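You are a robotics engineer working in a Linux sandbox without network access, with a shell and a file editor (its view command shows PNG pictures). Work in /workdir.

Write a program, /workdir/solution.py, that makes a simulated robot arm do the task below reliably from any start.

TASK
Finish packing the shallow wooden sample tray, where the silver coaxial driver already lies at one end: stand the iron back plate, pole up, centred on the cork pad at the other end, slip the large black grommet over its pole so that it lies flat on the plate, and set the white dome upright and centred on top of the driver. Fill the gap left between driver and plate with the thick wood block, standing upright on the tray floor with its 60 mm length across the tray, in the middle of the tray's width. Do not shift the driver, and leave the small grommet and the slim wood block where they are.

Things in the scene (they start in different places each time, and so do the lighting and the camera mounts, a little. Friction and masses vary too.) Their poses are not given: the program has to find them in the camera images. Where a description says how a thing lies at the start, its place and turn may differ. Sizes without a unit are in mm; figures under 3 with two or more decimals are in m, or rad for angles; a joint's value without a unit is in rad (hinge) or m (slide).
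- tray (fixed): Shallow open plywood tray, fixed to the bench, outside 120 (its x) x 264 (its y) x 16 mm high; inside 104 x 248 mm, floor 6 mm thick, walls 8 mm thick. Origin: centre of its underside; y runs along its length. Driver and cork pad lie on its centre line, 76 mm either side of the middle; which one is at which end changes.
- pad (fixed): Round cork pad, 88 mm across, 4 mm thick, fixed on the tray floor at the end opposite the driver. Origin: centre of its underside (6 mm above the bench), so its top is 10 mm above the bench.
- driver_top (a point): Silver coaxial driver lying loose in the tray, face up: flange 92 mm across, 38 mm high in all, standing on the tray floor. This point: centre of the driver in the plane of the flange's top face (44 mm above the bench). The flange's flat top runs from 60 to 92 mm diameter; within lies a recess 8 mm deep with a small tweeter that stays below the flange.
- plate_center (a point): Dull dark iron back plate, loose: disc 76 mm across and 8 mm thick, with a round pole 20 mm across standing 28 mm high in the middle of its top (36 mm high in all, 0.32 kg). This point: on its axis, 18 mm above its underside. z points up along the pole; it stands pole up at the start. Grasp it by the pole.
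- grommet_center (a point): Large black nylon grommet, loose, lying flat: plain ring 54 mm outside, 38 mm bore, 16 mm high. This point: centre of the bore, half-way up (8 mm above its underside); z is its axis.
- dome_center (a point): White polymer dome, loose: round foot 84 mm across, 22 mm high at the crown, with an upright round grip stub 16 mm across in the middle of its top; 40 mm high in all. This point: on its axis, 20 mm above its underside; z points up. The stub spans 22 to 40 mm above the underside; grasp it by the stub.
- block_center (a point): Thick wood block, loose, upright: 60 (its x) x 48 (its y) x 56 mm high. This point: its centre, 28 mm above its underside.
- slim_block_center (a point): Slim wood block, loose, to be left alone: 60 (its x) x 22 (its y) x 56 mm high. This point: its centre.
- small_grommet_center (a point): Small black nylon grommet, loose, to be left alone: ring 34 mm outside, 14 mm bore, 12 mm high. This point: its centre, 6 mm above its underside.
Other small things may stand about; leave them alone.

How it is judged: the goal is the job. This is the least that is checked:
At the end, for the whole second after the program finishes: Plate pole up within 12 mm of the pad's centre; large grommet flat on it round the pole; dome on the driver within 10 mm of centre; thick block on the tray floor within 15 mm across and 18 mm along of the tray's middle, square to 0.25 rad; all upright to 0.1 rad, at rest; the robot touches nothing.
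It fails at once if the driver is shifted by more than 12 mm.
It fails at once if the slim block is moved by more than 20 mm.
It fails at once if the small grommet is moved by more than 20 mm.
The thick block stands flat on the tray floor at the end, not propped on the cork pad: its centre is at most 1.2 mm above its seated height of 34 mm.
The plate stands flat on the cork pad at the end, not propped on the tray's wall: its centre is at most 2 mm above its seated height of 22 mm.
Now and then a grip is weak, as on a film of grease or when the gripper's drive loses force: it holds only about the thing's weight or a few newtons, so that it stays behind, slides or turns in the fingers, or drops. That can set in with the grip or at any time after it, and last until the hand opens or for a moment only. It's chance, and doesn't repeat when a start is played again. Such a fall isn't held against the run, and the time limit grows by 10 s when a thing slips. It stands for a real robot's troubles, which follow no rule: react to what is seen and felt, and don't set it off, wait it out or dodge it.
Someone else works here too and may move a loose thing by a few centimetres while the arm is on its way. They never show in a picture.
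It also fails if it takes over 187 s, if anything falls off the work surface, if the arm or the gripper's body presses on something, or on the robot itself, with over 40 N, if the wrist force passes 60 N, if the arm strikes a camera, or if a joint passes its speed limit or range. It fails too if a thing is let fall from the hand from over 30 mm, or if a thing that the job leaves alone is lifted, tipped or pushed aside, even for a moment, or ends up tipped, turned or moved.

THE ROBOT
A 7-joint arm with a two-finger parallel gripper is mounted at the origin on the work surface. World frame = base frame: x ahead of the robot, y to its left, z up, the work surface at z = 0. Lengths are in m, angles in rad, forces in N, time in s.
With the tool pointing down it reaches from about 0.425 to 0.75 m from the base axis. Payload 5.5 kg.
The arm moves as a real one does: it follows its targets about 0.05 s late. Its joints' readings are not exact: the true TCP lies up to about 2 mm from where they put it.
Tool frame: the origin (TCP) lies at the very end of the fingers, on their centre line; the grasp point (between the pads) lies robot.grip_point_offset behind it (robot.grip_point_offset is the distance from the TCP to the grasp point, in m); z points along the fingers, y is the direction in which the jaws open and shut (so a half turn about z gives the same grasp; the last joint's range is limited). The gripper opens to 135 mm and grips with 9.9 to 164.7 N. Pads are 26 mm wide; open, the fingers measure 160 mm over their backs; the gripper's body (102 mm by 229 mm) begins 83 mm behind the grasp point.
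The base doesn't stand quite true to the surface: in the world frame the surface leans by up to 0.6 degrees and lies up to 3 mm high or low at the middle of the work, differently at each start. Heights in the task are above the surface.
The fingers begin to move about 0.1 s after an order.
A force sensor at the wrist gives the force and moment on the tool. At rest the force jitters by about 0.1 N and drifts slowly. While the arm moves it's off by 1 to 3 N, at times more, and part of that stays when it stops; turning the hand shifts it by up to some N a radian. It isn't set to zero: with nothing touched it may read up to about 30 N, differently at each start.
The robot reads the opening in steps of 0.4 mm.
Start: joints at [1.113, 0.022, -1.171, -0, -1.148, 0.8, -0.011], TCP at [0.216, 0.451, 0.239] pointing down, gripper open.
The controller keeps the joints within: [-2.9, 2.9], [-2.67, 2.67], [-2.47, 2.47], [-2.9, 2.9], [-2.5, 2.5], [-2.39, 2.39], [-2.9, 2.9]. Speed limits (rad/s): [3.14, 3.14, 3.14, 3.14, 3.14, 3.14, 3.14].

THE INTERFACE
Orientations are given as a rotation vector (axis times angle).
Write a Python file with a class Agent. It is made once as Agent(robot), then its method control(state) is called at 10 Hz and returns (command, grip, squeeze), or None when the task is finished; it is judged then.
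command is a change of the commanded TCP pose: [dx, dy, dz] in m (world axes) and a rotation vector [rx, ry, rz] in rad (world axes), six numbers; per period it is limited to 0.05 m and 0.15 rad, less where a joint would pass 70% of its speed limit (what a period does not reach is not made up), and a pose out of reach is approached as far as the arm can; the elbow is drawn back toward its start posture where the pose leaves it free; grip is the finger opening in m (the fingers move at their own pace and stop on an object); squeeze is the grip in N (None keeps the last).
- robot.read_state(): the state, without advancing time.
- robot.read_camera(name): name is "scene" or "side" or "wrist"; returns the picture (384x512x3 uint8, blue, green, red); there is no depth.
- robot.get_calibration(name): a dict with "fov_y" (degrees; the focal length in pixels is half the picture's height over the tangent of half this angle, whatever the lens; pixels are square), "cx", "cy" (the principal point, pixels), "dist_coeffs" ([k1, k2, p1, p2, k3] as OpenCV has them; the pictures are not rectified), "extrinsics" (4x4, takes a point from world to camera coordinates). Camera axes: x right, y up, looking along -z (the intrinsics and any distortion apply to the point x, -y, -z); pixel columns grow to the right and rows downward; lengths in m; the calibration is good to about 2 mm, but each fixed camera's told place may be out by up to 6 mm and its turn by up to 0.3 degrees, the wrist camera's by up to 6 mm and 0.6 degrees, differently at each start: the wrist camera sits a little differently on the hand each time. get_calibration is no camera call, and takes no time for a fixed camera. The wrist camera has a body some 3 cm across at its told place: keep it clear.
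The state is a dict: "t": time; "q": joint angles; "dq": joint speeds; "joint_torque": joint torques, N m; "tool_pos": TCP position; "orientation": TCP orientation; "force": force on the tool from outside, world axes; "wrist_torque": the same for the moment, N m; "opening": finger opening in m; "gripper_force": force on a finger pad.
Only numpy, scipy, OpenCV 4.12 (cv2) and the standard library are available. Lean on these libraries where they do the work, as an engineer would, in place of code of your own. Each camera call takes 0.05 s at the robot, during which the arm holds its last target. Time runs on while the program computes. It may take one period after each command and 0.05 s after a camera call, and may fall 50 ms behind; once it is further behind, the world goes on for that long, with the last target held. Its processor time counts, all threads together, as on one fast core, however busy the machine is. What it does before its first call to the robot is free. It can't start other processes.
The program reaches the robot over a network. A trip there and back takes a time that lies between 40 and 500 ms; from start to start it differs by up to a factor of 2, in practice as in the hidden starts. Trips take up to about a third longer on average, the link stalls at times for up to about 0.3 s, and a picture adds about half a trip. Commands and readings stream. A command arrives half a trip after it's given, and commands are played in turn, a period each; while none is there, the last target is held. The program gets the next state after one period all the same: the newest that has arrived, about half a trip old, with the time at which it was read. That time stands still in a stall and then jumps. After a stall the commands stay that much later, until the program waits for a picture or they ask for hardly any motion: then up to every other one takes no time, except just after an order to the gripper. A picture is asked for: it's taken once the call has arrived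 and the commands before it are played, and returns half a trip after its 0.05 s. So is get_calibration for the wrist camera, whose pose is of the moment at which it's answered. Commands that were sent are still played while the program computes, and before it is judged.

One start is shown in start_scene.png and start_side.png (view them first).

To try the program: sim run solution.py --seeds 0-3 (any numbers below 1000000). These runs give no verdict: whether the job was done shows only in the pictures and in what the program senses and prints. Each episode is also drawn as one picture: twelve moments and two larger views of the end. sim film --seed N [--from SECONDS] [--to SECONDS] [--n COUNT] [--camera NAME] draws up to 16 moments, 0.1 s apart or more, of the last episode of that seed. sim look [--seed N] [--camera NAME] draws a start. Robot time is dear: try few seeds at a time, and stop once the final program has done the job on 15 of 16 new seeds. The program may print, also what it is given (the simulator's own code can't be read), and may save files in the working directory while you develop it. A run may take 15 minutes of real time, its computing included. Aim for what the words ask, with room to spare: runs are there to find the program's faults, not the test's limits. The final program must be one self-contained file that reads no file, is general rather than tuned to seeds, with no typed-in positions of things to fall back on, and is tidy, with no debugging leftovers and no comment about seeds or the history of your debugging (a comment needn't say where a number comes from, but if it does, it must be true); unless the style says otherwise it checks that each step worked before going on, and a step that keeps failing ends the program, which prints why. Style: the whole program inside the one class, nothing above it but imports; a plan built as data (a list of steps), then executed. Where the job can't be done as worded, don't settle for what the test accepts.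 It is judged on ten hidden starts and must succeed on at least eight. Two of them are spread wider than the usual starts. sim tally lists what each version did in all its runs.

View /workdir/start_scene.png

View /workdir/start_side.png

```bash
cd /workdir; ls -la; sim --help; sim run --help; sim look --help; sim film --help; nproc; python3 -V
```

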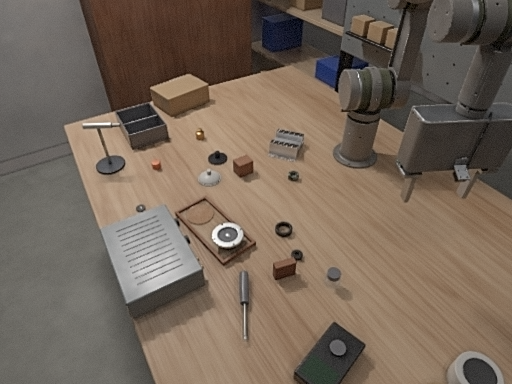

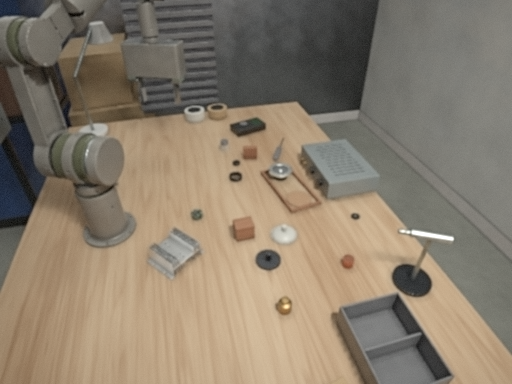

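```text
total 552
drwxr-xr-x  3 agent agent   4096 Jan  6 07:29 .
drwxr-xr-x 23 root  root    4096 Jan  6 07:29 ..
drwxr-xr-x  2 agent agent   4096 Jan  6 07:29 pics
-rw-r--r--  1 agent agent 293221 Jan  1  1970 start_scene.png
-rw-r--r--  1 agent agent 255621 Jan  1  1970 start_side.png
usage: sim [-h] {run,look,film,tally} ...

positional arguments:
  {run,look,film,tally}

options:
  -h, --help            show this help message and exit
usage: sim run [-h] [--seeds SEEDS] [--film] program

positional arguments:
  program

options:
  -h, --help     show this help message and exit
  --seeds SEEDS
  --film
usage: sim look [-h] [--seed SEED] [--camera CAMERA]

options:
  -h, --help       show this help message and exit
  --seed SEED
  --camera CAMERA
usage: sim film [-h] [--seed SEED] [--from START] [--to STOP] [--n N]
                [--camera CAMERA]

options:
  -h, --help       show this help message and exit
  --seed SEED
  --from START
  --to STOP
  --n N
  --camera CAMERA
4
Python 3.13.15
```

```bash
cd /workdir; for s in 0 1 2 3 4 5; do for c in scene side wrist; do sim look --seed $s --camera $c; done; done; ls pics; sim tally; python3 -c "import cv2,scipy,numpy;print(cv2.__version__,scipy.__version__,numpy.__version__)"; python3 -c "import matplotlib"
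```

```text
picture: /workdir/pics/look_1.png
picture: /workdir/pics/look_2.png
picture: /workdir/pics/look_3.png
picture: /workdir/pics/look_4.png
picture: /workdir/pics/look_5.png
picture: /workdir/pics/look_6.png
picture: /workdir/pics/look_7.png
picture: /workdir/pics/look_8.png
picture: /workdir/pics/look_9.png
picture: /workdir/pics/look_10.png
picture: /workdir/pics/look_11.png
picture: /workdir/pics/look_12.png
picture: /workdir/pics/look_13.png
picture: /workdir/pics/look_14.png
picture: /workdir/pics/look_15.png
picture: /workdir/pics/look_16.png
picture: /workdir/pics/look_17.png
picture: /workdir/pics/look_18.png
look_1.png
look_10.png
look_11.png
look_12.png
look_13.png
look_14.png
look_15.png
look_16.png
look_17.png
look_18.png
look_2.png
look_3.png
look_4.png
look_5.png
look_6.png
look_7.png
look_8.png
look_9.png
no runs yet
4.12.0 1.16.1 2.3.5
Traceback (most recent call last):
  File "<string>", line 1, in <module>
    import matplotlib
ModuleNotFoundError: No module named 'matplotlib'
```

```bash
cd /workdir; python3 -c "
import cv2,numpy as np
im=[cv2.imread(f'pics/look_{i}.png') for i in range(1,19)]
print(im[0].shape)
for k in range(2):
  cv2.imwrite(f'm{k}.png',np.vstack([np.hstack(im[k*9+r*3:k*9+r*3+3]) for r in range(3)]))
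"
```

View /workdir/m0.png

View /workdir/m1.png

```text
(384, 512, 3)
```

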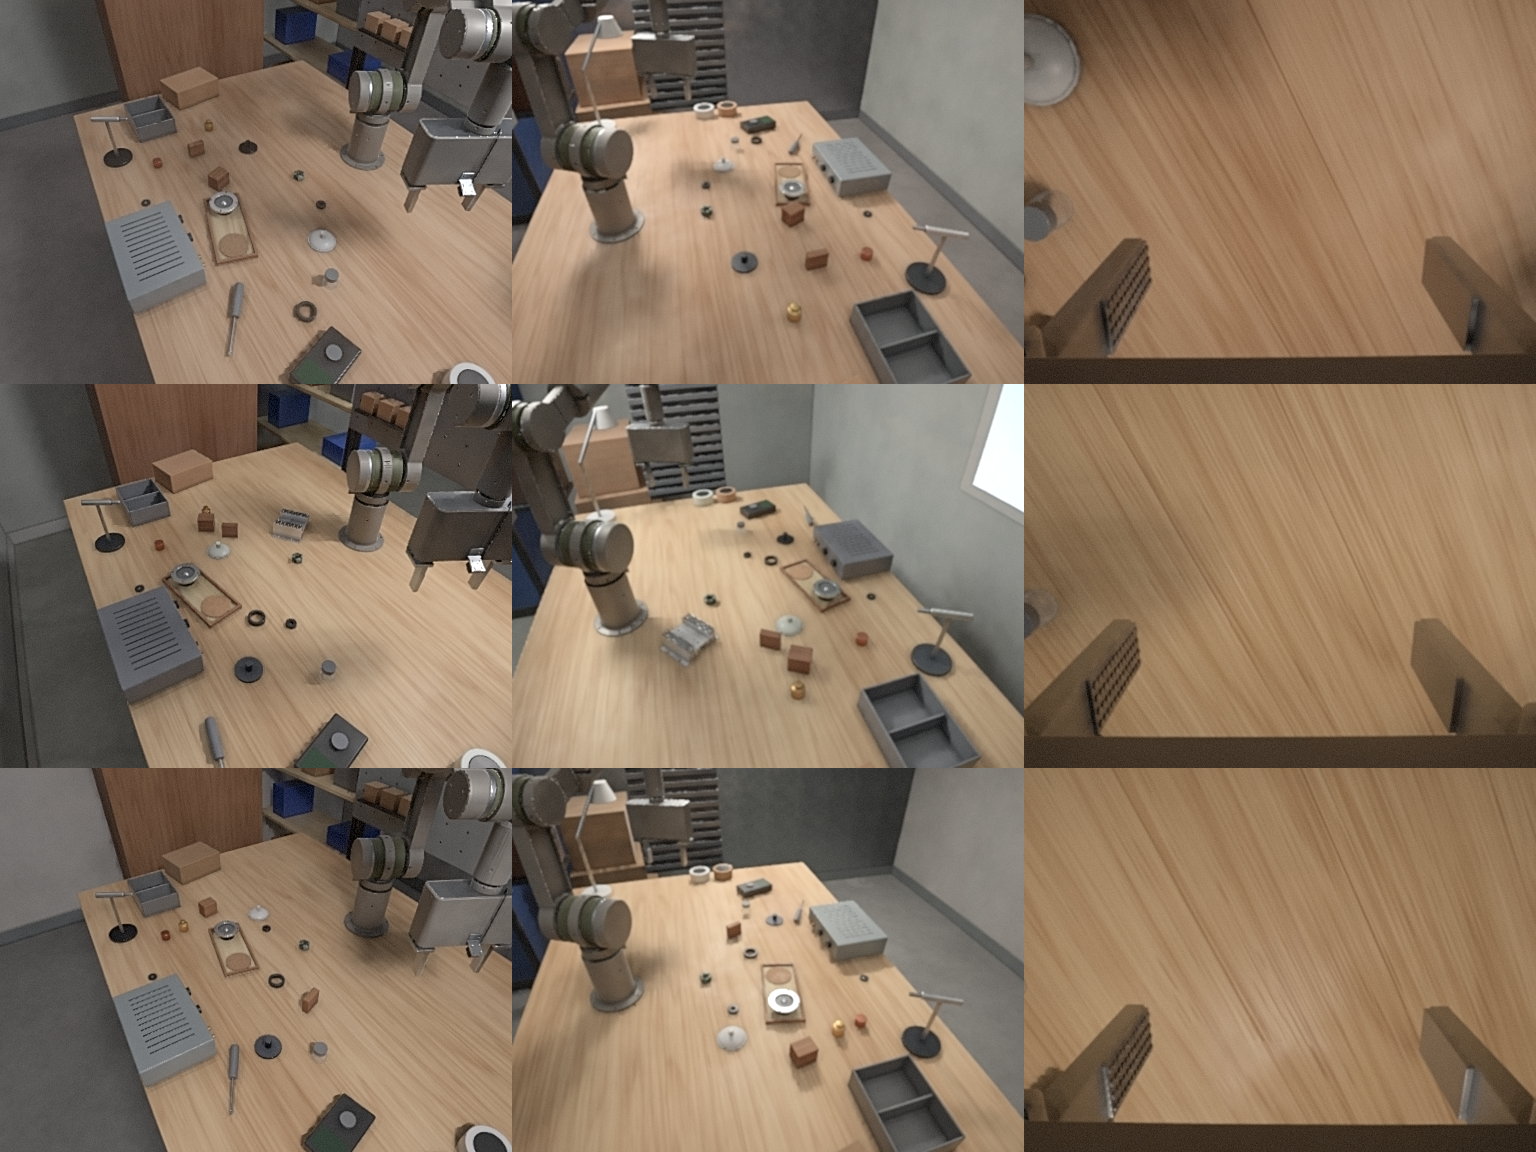

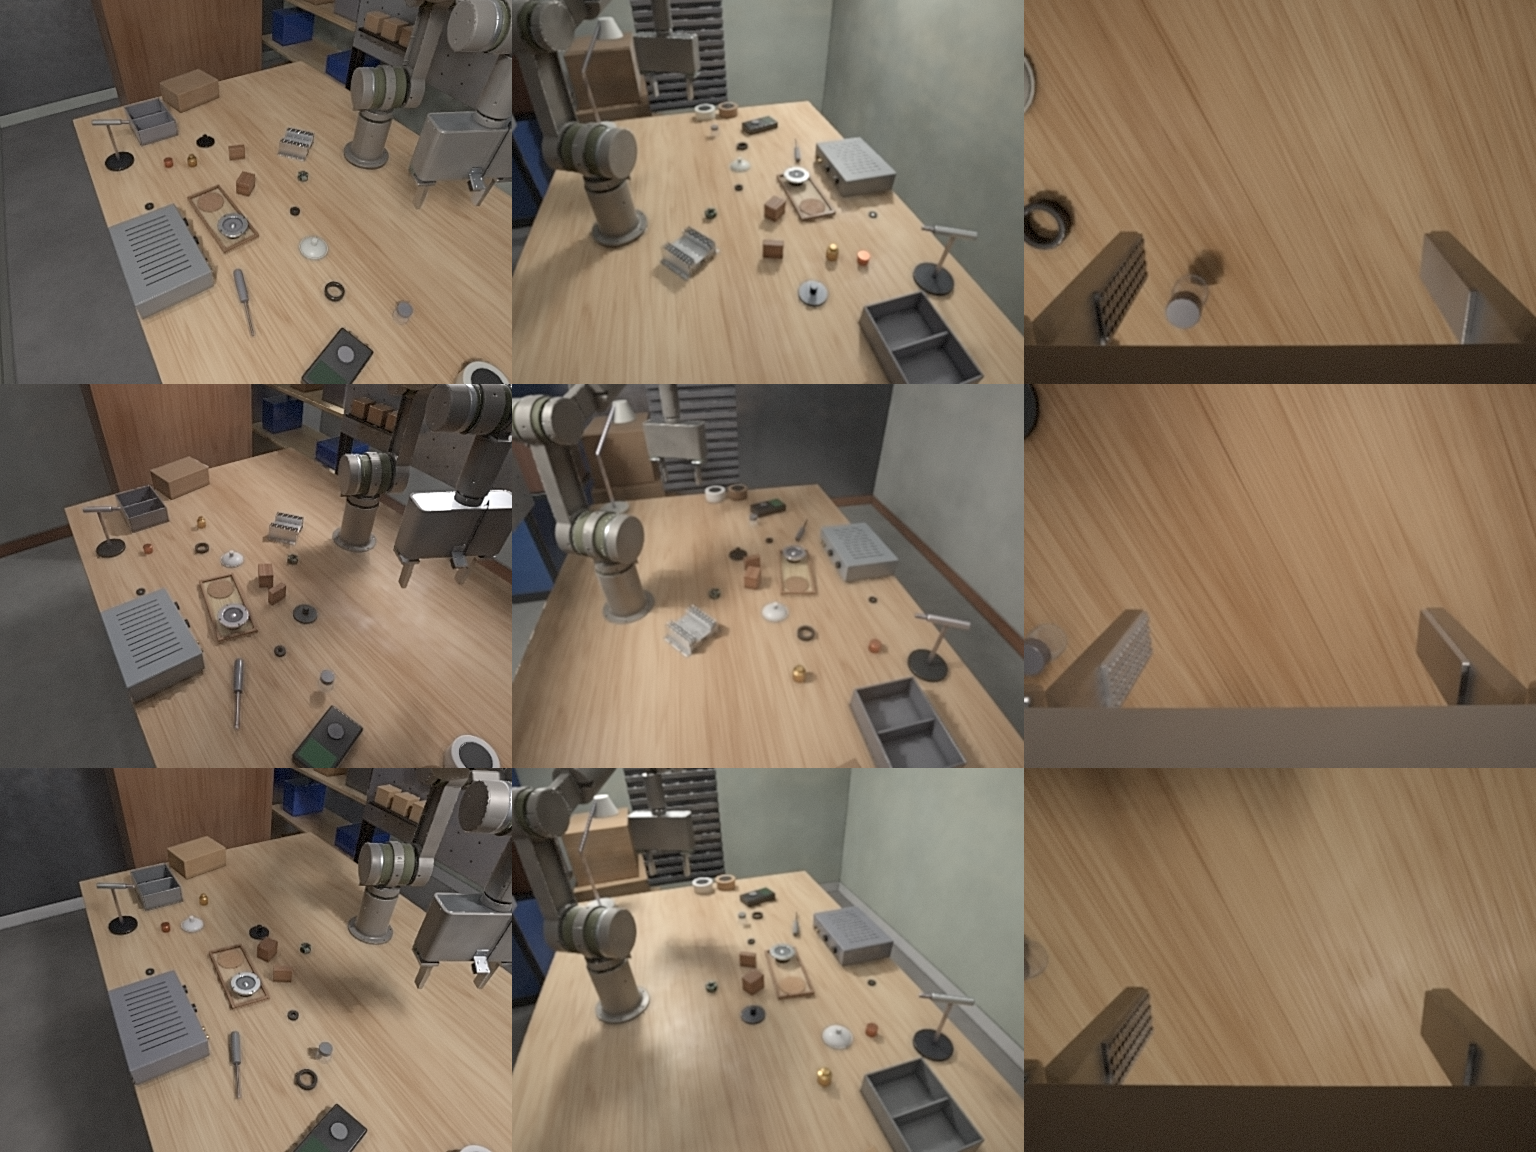

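```bash
cd /workdir; mkdir -p data; cat > probe.py <<'E'
import numpy as np, cv2, pickle, time
from scipy.spatial.transform import Rotation as R
class Agent:
    def __init__(s, robot):
        s.r=robot; s.g=s.run(); s.log=[]
        np.set_printoptions(precision=4,suppress=True,linewidth=150)
        print([a for a in dir(robot) if not a.startswith('_')], robot.grip_point_offset)
        st=robot.read_state(); print(st)
        s.p=np.array(st['tool_pos']); s.R=R.from_rotvec(st['orientation'])
        print(s.R.as_matrix())
        for c in ['scene','side','wrist']:
            k=robot.get_calibration(c); print(c,k)
            T=np.linalg.inv(k['extrinsics']); print(T)
        print('cam in tool',s.R.inv().apply(T[:3,3]-s.p), s.R.as_matrix().T@T[:3,:3])
    def control(s,st):
        s.st=st
        return next(s.g,None)
    def run(s):
        yield np.zeros(6),0.135,None
        yield np.zeros(6),0.135,None
        t=s.st['t']
        s.r.read_camera('wrist')
        print(t,s.r.read_state()['t'])
        yield np.zeros(6),0.135,None
        print(s.st['t'])
E
sim run probe.py --seeds 0
```

```text
seed 0: ran (2.62 s)
  peaks (forces smoothed over 0.04 s; joint_speed as a share of its limit): {'wrist_N': 0.03, 'joint_speed': 0.0}
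  printed:
    ['IKError', 'get_calibration', 'grip_point_offset', 'read_camera', 'read_state'] 0.0115
    {'t': 0.0, 'q': array([ 1.1126,  0.023 , -1.1716,  0.0001, -1.1481,  0.8002, -0.0114]), 'dq': array([-0.0009, -0.0005, -0.0007,  0.0001,  0.0004,  0.0012,  0.0003]), 'joint_torque': array([ -0.1481, -52.9386,  39.7149,  -2.2371,   4.0352,   0.0078,   0.0589]), 'tool_pos': array([0.2159, 0.4506, 0.238 ]), 'orientation': array([ 1.6735, -2.6574,  0.001 ]), 'force': array([  4.1223,   7.6832, -12.854 ]), 'wrist_torque': array([ 0.3438, -0.0501,  0.0791]), 'gripper_force': 0.0, 'opening': 0.135343}
    [[-0.4321 -0.9018 -0.0006]
     [-0.9018  0.4321 -0.0011]
     [ 0.0013  0.0001 -1.    ]]
    scene {'fov_y': 56.94839409096897, 'cx': 253.61557109950076, 'cy': 191.03401932821953, 'dist_coeffs': array([-0.0536,  0.    ,  0.    ,  0.    ,  0.    ]), 'extrinsics': array([[-0.8793,  0.4761,  0.011 ,  0.4139],
           [-0.3252, -0.6172,  0.7165,  0.1314],
           [ 0.3479,  0.6264,  0.6975, -1.3736],
           [ 0.    ,  0.    ,  0.    ,  1.    ]])}
    [[-0.8793 -0.3252  0.3479  0.8845]
     [ 0.4761 -0.6172  0.6264  0.7445]
     [ 0.011   0.7165  0.6975  0.8595]
     [ 0.      0.      0.      1.    ]]
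    side {'fov_y': 59.49678047441816, 'cx': 254.82657841540117, 'cy': 187.98345060794787, 'dist_coeffs': array([-0.0795,  0.    ,  0.    ,  0.    ,  0.    ]), 'extrinsics': array([[ 0.9689, -0.2473,  0.0052, -0.4831],
           [ 0.1415,  0.5713,  0.8084, -0.1207],
           [-0.2029, -0.7826,  0.5885, -1.0703],
           [ 0.    ,  0.    ,  0.    ,  1.    ]])}
    [[ 0.9689  0.1415 -0.2029  0.2679]
     [-0.2473  0.5713 -0.7826 -0.8881]
     [ 0.0052  0.8084  0.5885  0.73  ]
     [ 0.      0.      0.      1.    ]]
    wrist {'fov_y': 48.065057925985826, 'cx': 258.6031533005357, 'cy': 186.00485565196288, 'dist_coeffs': array([-0.0291,  0.    ,  0.    ,  0.    ,  0.    ]), 'extrinsics': array([[-0.9021,  0.4315,  0.0013,  0.0002],
           [-0.4116, -0.8596, -0.3029,  0.5154],
           [-0.1296, -0.2738,  0.953 , -0.2908],
           [ 0.    ,  0.    ,  0.    ,  1.    ]])}
    [[-0.9021 -0.4116 -0.1296  0.1746]
     [ 0.4315 -0.8596 -0.2738  0.3633]
     [ 0.0013 -0.3029  0.953   0.4333]
     [ 0.      0.      0.      1.    ]]
    cam in tool [ 0.0968 -0.0005 -0.1952] [[ 0.0006  0.9526  0.3041]
     [ 1.     -0.0002 -0.0013]
     [-0.0012  0.3041 -0.9526]]
    0.3583 0.9
    1.0
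seed 0 drawn, picture: /workdir/pics/film_1_0.png
1 run
```

```bash
cd /workdir; cat > probe.py <<'E'
import numpy as np, cv2, pickle, time, glob
from scipy.spatial.transform import Rotation as R
class Agent:
    def __init__(s, robot):
        s.r=robot; s.g=s.run(); s.log=[]; s.pics=[]
        np.set_printoptions(precision=4,suppress=True,linewidth=150)
        st=robot.read_state()
        s.p=np.array(st['tool_pos']); s.R=R.from_rotvec(st['orientation'])
        s.cal={c:robot.get_calibration(c) for c in ['scene','side','wrist']}
        s.st0=st; s.grip=0.135
    def control(s,st):
        s.st=st; s.log.append((st,s.p.copy(),s.R.as_rotvec()))
        return next(s.g,None)
    def move(s,p,yaw,v=0.3):
        Rg=R.from_euler('z',yaw)*R.from_euler('y',np.pi)
        p0=s.p.copy();R0=s.R; dr=(Rg*R0.inv()).as_rotvec()
        n=int(max(np.linalg.norm(p-p0)/v,np.linalg.norm(dr)/1.0,0.3)*15)+1
        for i in range(1,n+1):
            u=i/n;u=u*u*(3-2*u)
            pn=p0+(p-p0)*u; Rn=R.from_rotvec(dr*u)*R0
            c=np.r_[pn-s.p,(Rn*s.R.inv()).as_rotvec()]; s.p=pn;s.R=Rn
            yield c,s.grip,None
    def shot(s):
        for i in range(3): yield np.zeros(6),s.grip,None
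        t0=s.st['t']
        im=s.r.read_camera('wrist'); st=s.r.read_state(); k=s.r.get_calibration('wrist'); st2=s.r.read_state()
        print(round(t0,2),round(st['t'],2),round(st2['t'],2),st['tool_pos']-s.p,st2['tool_pos']-s.p,(R.from_rotvec(st['orientation'])*s.R.inv()).as_rotvec(),st['q'])
        s.pics.append(dict(im=im,st=st,st2=st2,cal=k,name='wrist'))
    def run(s):
        for c in ['scene','side']:
            s.pics.append(dict(im=s.r.read_camera(c),cal=s.cal[c],name=c))
        for az in [0.75,0.3,-0.15,-0.6]:
            yield from s.move(np.array([0.52*np.cos(az),0.52*np.sin(az),0.30]),az)
            yield from s.shot()
        for p,yaw in [((0.58,-0.2,0.17),-0.3),((0.58,0,0.17),0),((0.58,0,0.17),1.5),((0.58,0,0.17),-1.5),((0.55,0.2,0.17),0.3)]:
            yield from s.move(np.array(p),yaw)
            yield from s.shot()
        n=len(glob.glob('data/p*.pkl'))
        pickle.dump(dict(pics=s.pics,log=s.log,cal=s.cal,st0=s.st0),open(f'data/p{n}_{int(s.cal["scene"]["cx"]*1000)}.pkl','wb'))
E
sed -i 's/(0.58,-0.2,0.17)/(0.55,-0.15,0.2)/; s/,0.17)/,0.2)/g' probe.py; sim run probe.py --seeds 0; ls data
```

```text
seed 0: ran (29.3 s)
  peaks (forces smoothed over 0.04 s; joint_speed as a share of its limit): {'wrist_N': 4.9, 'joint_speed': 0.34}
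  printed:
    2.59 3.09 3.36 [0.0001 0.0003 0.0006] [0.0001 0.0003 0.0005] [ 0.0009 -0.0009  0.0001] [ 0.7392  0.1125 -0.9579  0.0001 -1.1128  0.9571 -0.0108]
    4.9 5.5 5.78 [0.0002 0.0001 0.0005] [0.0002 0.0001 0.0005] [ 0.0004 -0.0012 -0.0012] [ 0.2891  0.1117 -0.9592  0.0001 -1.111   0.9583 -0.0097]
    7.28 7.83 8.17 [0.0001 0.0003 0.0005] [0.0002 0.0003 0.0005] [-0.0001 -0.0012  0.0012] [-0.1604  0.111  -0.9601  0.0001 -1.1101  0.9591 -0.0115]
    9.68 10.21 10.53 [-0.      0.0001  0.0005] [0.     0.0001 0.0005] [-0.0007 -0.0011 -0.0011] [-0.6108  0.1103 -0.9609  0.0001 -1.1099  0.9592 -0.0097]
    11.93 12.48 12.78 [0.0003 0.0001 0.0007] [0.0003 0.0001 0.0006] [-0.001  -0.0014  0.0001] [-0.2754  0.2023 -1.075  -0.0006 -1.0429  0.8198  0.0243]
    13.9 14.48 14.81 [-0.      0.0005  0.0004] [0.0005 0.0005 0.0006] [-0.0006 -0.001   0.0005] [-0.0084  0.231  -1.0455 -0.0006 -1.0307  0.8335 -0.0091]
    17.43 17.98 18.3 [0.0007 0.0002 0.0008] [0.0007 0.0002 0.0008] [ 0.0012 -0.001   0.0001] [-0.0105  0.2329 -1.0427  0.0013 -1.0297  0.8353 -1.5103]
    23.13 23.7 24.0 [-0.0005  0.0009  0.0003] [-0.0005  0.0004 -0.    ] [0.0002 0.0017 0.0001] [-0.0084  0.2335 -1.0427  0.0002 -1.0318  0.8353  1.4915]
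    26.92 27.58 27.87 [ 0.0005 -0.0002  0.0005] [ 0.0004 -0.0002  0.0006] [-0.0007 -0.0019 -0.0004] [ 0.3397  0.2467 -1.0285 -0.0014 -1.0241  0.8406  0.0397]
seed 0 drawn, picture: /workdir/pics/film_2_0.png
1 run
p0_253615.pkl
```

```bash
cd /workdir; cat > mont.py <<'E'
import sys,pickle,cv2,numpy as np
def mont(ims,c=3):
    ims=list(ims)
    while len(ims)%c: ims.append(np.zeros_like(ims[0]))
    return np.vstack([np.hstack(ims[i:i+c]) for i in range(0,len(ims),c)])
if __name__=='__main__':
    d=pickle.load(open(sys.argv[1],'rb'))
    cv2.imwrite('m0.png',mont([p['im'] for p in d['pics'] if p['name']=='wrist']))
E
python3 mont.py data/p0*; python3 -c "
import pickle,glob,numpy as np
from scipy.spatial.transform import Rotation as R
np.set_printoptions(precision=4,suppress=True,linewidth=150)
d=pickle.load(open(glob.glob('data/p0*')[0],'rb'))
for p in d['pics'][2:]:
  T=np.linalg.inv(p['cal']['extrinsics']); s=p['st2']; Rm=R.from_rotvec(s['orientation'])
  print(Rm.inv().apply(T[:3,3]-s['tool_pos']),(Rm.inv()*R.from_matrix(T[:3,:3])).as_rotvec(), s['force'])
for s,p,r in d['log'][:70]: print(round(s['t'],2),s['tool_pos'],p,s['force'])
"
```

View /workdir/m0.png

```text
[ 0.0968 -0.0005 -0.1952] [2.0547 2.0538 0.3186] [  4.5054   7.6652 -13.1666]
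[ 0.0968 -0.0005 -0.1952] [2.0547 2.0539 0.3186] [  4.5255   7.3028 -12.7723]
[ 0.0968 -0.0005 -0.1952] [2.0547 2.0538 0.3186] [  5.072    7.0763 -13.0804]
[ 0.0968 -0.0005 -0.1952] [2.0547 2.0538 0.3187] [  4.7645   6.3326 -12.779 ]
[ 0.0968 -0.0005 -0.1952] [2.0547 2.0538 0.3187] [  4.6417   6.8893 -13.0513]
[ 0.0968 -0.0005 -0.1952] [2.0547 2.0539 0.3186] [  4.7259   7.1206 -13.0667]
[ 0.0968 -0.0005 -0.1952] [2.0547 2.0539 0.3186] [  3.4513   7.4836 -13.4195]
[ 0.0968 -0.0005 -0.1952] [2.0547 2.0539 0.3186] [  3.9082   5.7798 -12.9961]
[ 0.0968 -0.0005 -0.1952] [2.0547 2.0539 0.3186] [  4.8556   7.4593 -13.0259]
0.17 [0.2159 0.4506 0.238 ] [0.2159 0.4506 0.238 ] [  4.1883   7.7134 -12.8636]
1.29 [0.2159 0.4506 0.238 ] [0.2197 0.4484 0.2394] [  4.1604   7.6013 -12.9668]
1.38 [0.2159 0.4506 0.238 ] [0.2302 0.4422 0.2434] [  4.0661   7.6575 -12.867 ]
1.44 [0.2159 0.4506 0.238 ] [0.2459 0.4331 0.2493] [  4.0407   7.6794 -12.9764]
1.52 [0.2159 0.4506 0.238 ] [0.2653 0.4217 0.2566] [  2.3111   8.4886 -12.7595]
1.62 [0.2188 0.4492 0.238 ] [0.287  0.4091 0.2648] [  1.3828   9.4671 -13.5288]
1.78 [0.2375 0.44   0.2449] [0.3094 0.396  0.2732] [  2.6028   8.4046 -13.267 ]
1.89 [0.2571 0.4292 0.2537] [0.331  0.3834 0.2814] [  4.8423   8.3449 -13.0644]
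1.99 [0.2777 0.4167 0.2637] [0.3504 0.372  0.2887] [  4.3107   8.4776 -12.6513]
2.06 [0.2918 0.4073 0.2696] [0.3661 0.3628 0.2946] [  4.1162   7.9879 -12.939 ]
2.14 [0.3093 0.395  0.2764] [0.3766 0.3567 0.2986] [  3.5337   8.0595 -13.1512]
2.24 [0.3307 0.3825 0.2846] [0.3805 0.3545 0.3   ] [  4.9653   7.0515 -12.6197]
2.38 [0.3554 0.3681 0.2939] [0.3805 0.3545 0.3   ] [  3.785    7.4593 -13.0637]
2.43 [0.3643 0.3629 0.2973] [0.3805 0.3545 0.3   ] [  5.8252   6.7301 -12.9442]
2.59 [0.3784 0.3553 0.3016] [0.3805 0.3545 0.3   ] [  4.6011   7.695  -12.893 ]
3.49 [0.3806 0.3548 0.3005] [0.3828 0.3505 0.3   ] [  4.5118   7.7118 -13.0533]
3.62 [0.3806 0.3548 0.3005] [0.3891 0.3396 0.3   ] [  4.4784   7.7444 -13.0874]
3.69 [0.3806 0.3548 0.3005] [0.3986 0.3231 0.3   ] [  4.5408   7.7075 -13.1797]
3.82 [0.3825 0.3528 0.3005] [0.4106 0.3024 0.3   ] [  4.3916   8.1593 -12.9607]
3.89 [0.3871 0.3476 0.3005] [0.4242 0.2789 0.3   ] [  5.6454   9.6374 -13.5682]
3.96 [0.3923 0.3395 0.3006] [0.4386 0.2541 0.3   ] [  3.7581   9.7034 -13.0886]
4.11 [0.3994 0.3224 0.3007] [0.453  0.2292 0.3   ] [  0.2192  13.3949 -12.7526]
4.17 [0.4047 0.3143 0.3006] [0.4666 0.2057 0.3   ] [  3.6189   8.6041 -13.1683]
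4.27 [0.4173 0.2923 0.3007] [0.4786 0.185  0.3   ] [  4.5296   7.2696 -12.8464]
4.39 [0.4349 0.2617 0.3007] [0.4882 0.1685 0.3   ] [  3.9253   8.5188 -13.3475]
4.5 [0.4501 0.2344 0.3007] [0.4945 0.1576 0.3   ] [  4.9853   7.2123 -13.6848]
4.59 [0.4612 0.2118 0.3008] [0.4968 0.1537 0.3   ] [  5.1412   7.3413 -13.5633]
4.65 [0.4676 0.1986 0.3005] [0.4968 0.1537 0.3   ] [  4.4168   6.8295 -13.5492]
4.73 [0.4779 0.1823 0.3004] [0.4968 0.1537 0.3   ] [  5.3245   6.2932 -12.6524]
4.9 [0.4924 0.1595 0.3005] [0.4968 0.1537 0.3   ] [  5.8346   5.1381 -12.7812]
5.87 [0.497  0.1538 0.3005] [0.4971 0.1491 0.3   ] [  4.484    7.3383 -12.8476]
5.93 [0.497  0.1538 0.3005] [0.4981 0.1365 0.3   ] [  4.5205   7.4658 -13.0047]
6.05 [0.497  0.1538 0.3005] [0.4995 0.1175 0.3   ] [  4.4524   7.2416 -12.909 ]
6.15 [0.497  0.1538 0.3005] [0.5013 0.0937 0.3   ] [  4.5953   7.2648 -12.9892]
6.27 [0.4977 0.1515 0.3005] [0.5033 0.0666 0.3   ] [  3.4573   9.3801 -13.2127]
6.38 [0.5005 0.1387 0.3006] [0.5055 0.038  0.3   ] [  5.1791   9.5564 -12.7284]
6.44 [0.5006 0.1278 0.3007] [0.5076 0.0093 0.3   ] [  4.482    7.8245 -13.4069]
6.56 [0.5011 0.1015 0.3007] [ 0.5097 -0.0177  0.3   ] [  3.1933   6.6878 -13.361 ]
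6.66 [0.5034 0.0753 0.3008] [ 0.5114 -0.0416  0.3   ] [  6.1224   7.8508 -13.1388]
6.75 [0.5054 0.0494 0.3008] [ 0.5129 -0.0606  0.3   ] [  4.8835   7.1533 -12.7837]
6.87 [0.5074 0.0158 0.3008] [ 0.5138 -0.0732  0.3   ] [  4.9899   7.1412 -12.1121]
6.92 [0.5076 0.0019 0.3008] [ 0.5142 -0.0777  0.3   ] [  4.0499   7.2433 -12.3532]
7.01 [ 0.5075 -0.0221  0.3007] [ 0.5142 -0.0777  0.3   ] [  4.21     6.4273 -12.7381]
7.17 [ 0.5121 -0.0576  0.3005] [ 0.5142 -0.0777  0.3   ] [  5.3783   5.182  -12.7146]
7.28 [ 0.513  -0.071   0.3005] [ 0.5142 -0.0777  0.3   ] [  4.8361   4.0208 -13.1662]
8.32 [ 0.5143 -0.0774  0.3005] [ 0.5125 -0.082   0.3   ] [  5.1425   7.1471 -13.05  ]
8.42 [ 0.5143 -0.0774  0.3005] [ 0.5079 -0.0937  0.3   ] [  5.1558   7.1002 -13.0681]
8.51 [ 0.5143 -0.0774  0.3005] [ 0.5009 -0.1114  0.3   ] [  5.1021   7.0953 -13.1318]
8.61 [ 0.5141 -0.0793  0.3005] [ 0.4921 -0.1337  0.3   ] [  4.9228   6.8326 -13.4176]
8.72 [ 0.512  -0.0898  0.3006] [ 0.4822 -0.1589  0.3   ] [  5.3254   6.2696 -12.7426]
8.82 [ 0.5077 -0.099   0.3006] [ 0.4717 -0.1857  0.3   ] [  5.6623   9.163  -13.7665]
8.92 [ 0.4982 -0.1175  0.3006] [ 0.4611 -0.2124  0.3   ] [  4.265    7.5606 -12.2329]
8.95 [ 0.4954 -0.1249  0.3006] [ 0.4512 -0.2376  0.3   ] [  3.5307   6.1056 -13.3852]
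9.05 [ 0.4861 -0.1493  0.3008] [ 0.4425 -0.2599  0.3   ] [  4.1934   6.2727 -12.8041]
9.22 [ 0.4685 -0.1934  0.3008] [ 0.4355 -0.2776  0.3   ] [  4.4297   5.9644 -14.0929]
9.32 [ 0.457  -0.2192  0.3008] [ 0.4308 -0.2894  0.3   ] [  5.111    6.6806 -13.204 ]
9.42 [ 0.4457 -0.2426  0.3006] [ 0.4292 -0.2936  0.3   ] [  4.284    6.2034 -12.5286]
9.45 [ 0.4427 -0.25    0.3004] [ 0.4292 -0.2936  0.3   ] [  4.7069   6.8456 -12.5669]
9.58 [ 0.4347 -0.276   0.3005] [ 0.4292 -0.2936  0.3   ] [  4.9259   4.1921 -12.6991]
9.68 [ 0.43   -0.2878  0.3005] [ 0.4292 -0.2936  0.3   ] [  3.8434   3.9234 -12.8299]
10.62 [ 0.4292 -0.2935  0.3005] [ 0.432  -0.2903  0.2977] [  4.7685   6.3159 -12.6486]
10.72 [ 0.4292 -0.2935  0.3005] [ 0.4397 -0.2811  0.2913] [  4.721    6.2035 -12.7563]
10.82 [ 0.4292 -0.2935  0.3005] [ 0.4512 -0.2674  0.2817] [  4.8063   6.2408 -12.7319]
10.93 [ 0.4294 -0.2932  0.3005] [ 0.4655 -0.2505  0.2699] [  4.1441   5.2365 -13.0656]
11.03 [ 0.4323 -0.2886  0.2997] [ 0.4814 -0.2316  0.2568] [  4.6006   4.4648 -10.7457]
11.11 [ 0.4387 -0.2801  0.2938] [ 0.4978 -0.212   0.2432] [  3.363    4.5164 -12.5281]
11.2 [ 0.4499 -0.2676  0.285 ] [ 0.5137 -0.1932  0.2301] [  3.1251   6.2267 -13.3812]
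11.3 [ 0.4641 -0.2507  0.2737] [ 0.5279 -0.1762  0.2183] [  3.5494   5.4764 -12.0469]
11.42 [ 0.4827 -0.2287  0.2584] [ 0.5395 -0.1625  0.2087] [  4.517    5.3428 -13.965 ]
11.53 [ 0.4975 -0.2114  0.2457] [ 0.5472 -0.1533  0.2023] [  2.4115   3.1101 -12.9658]
```

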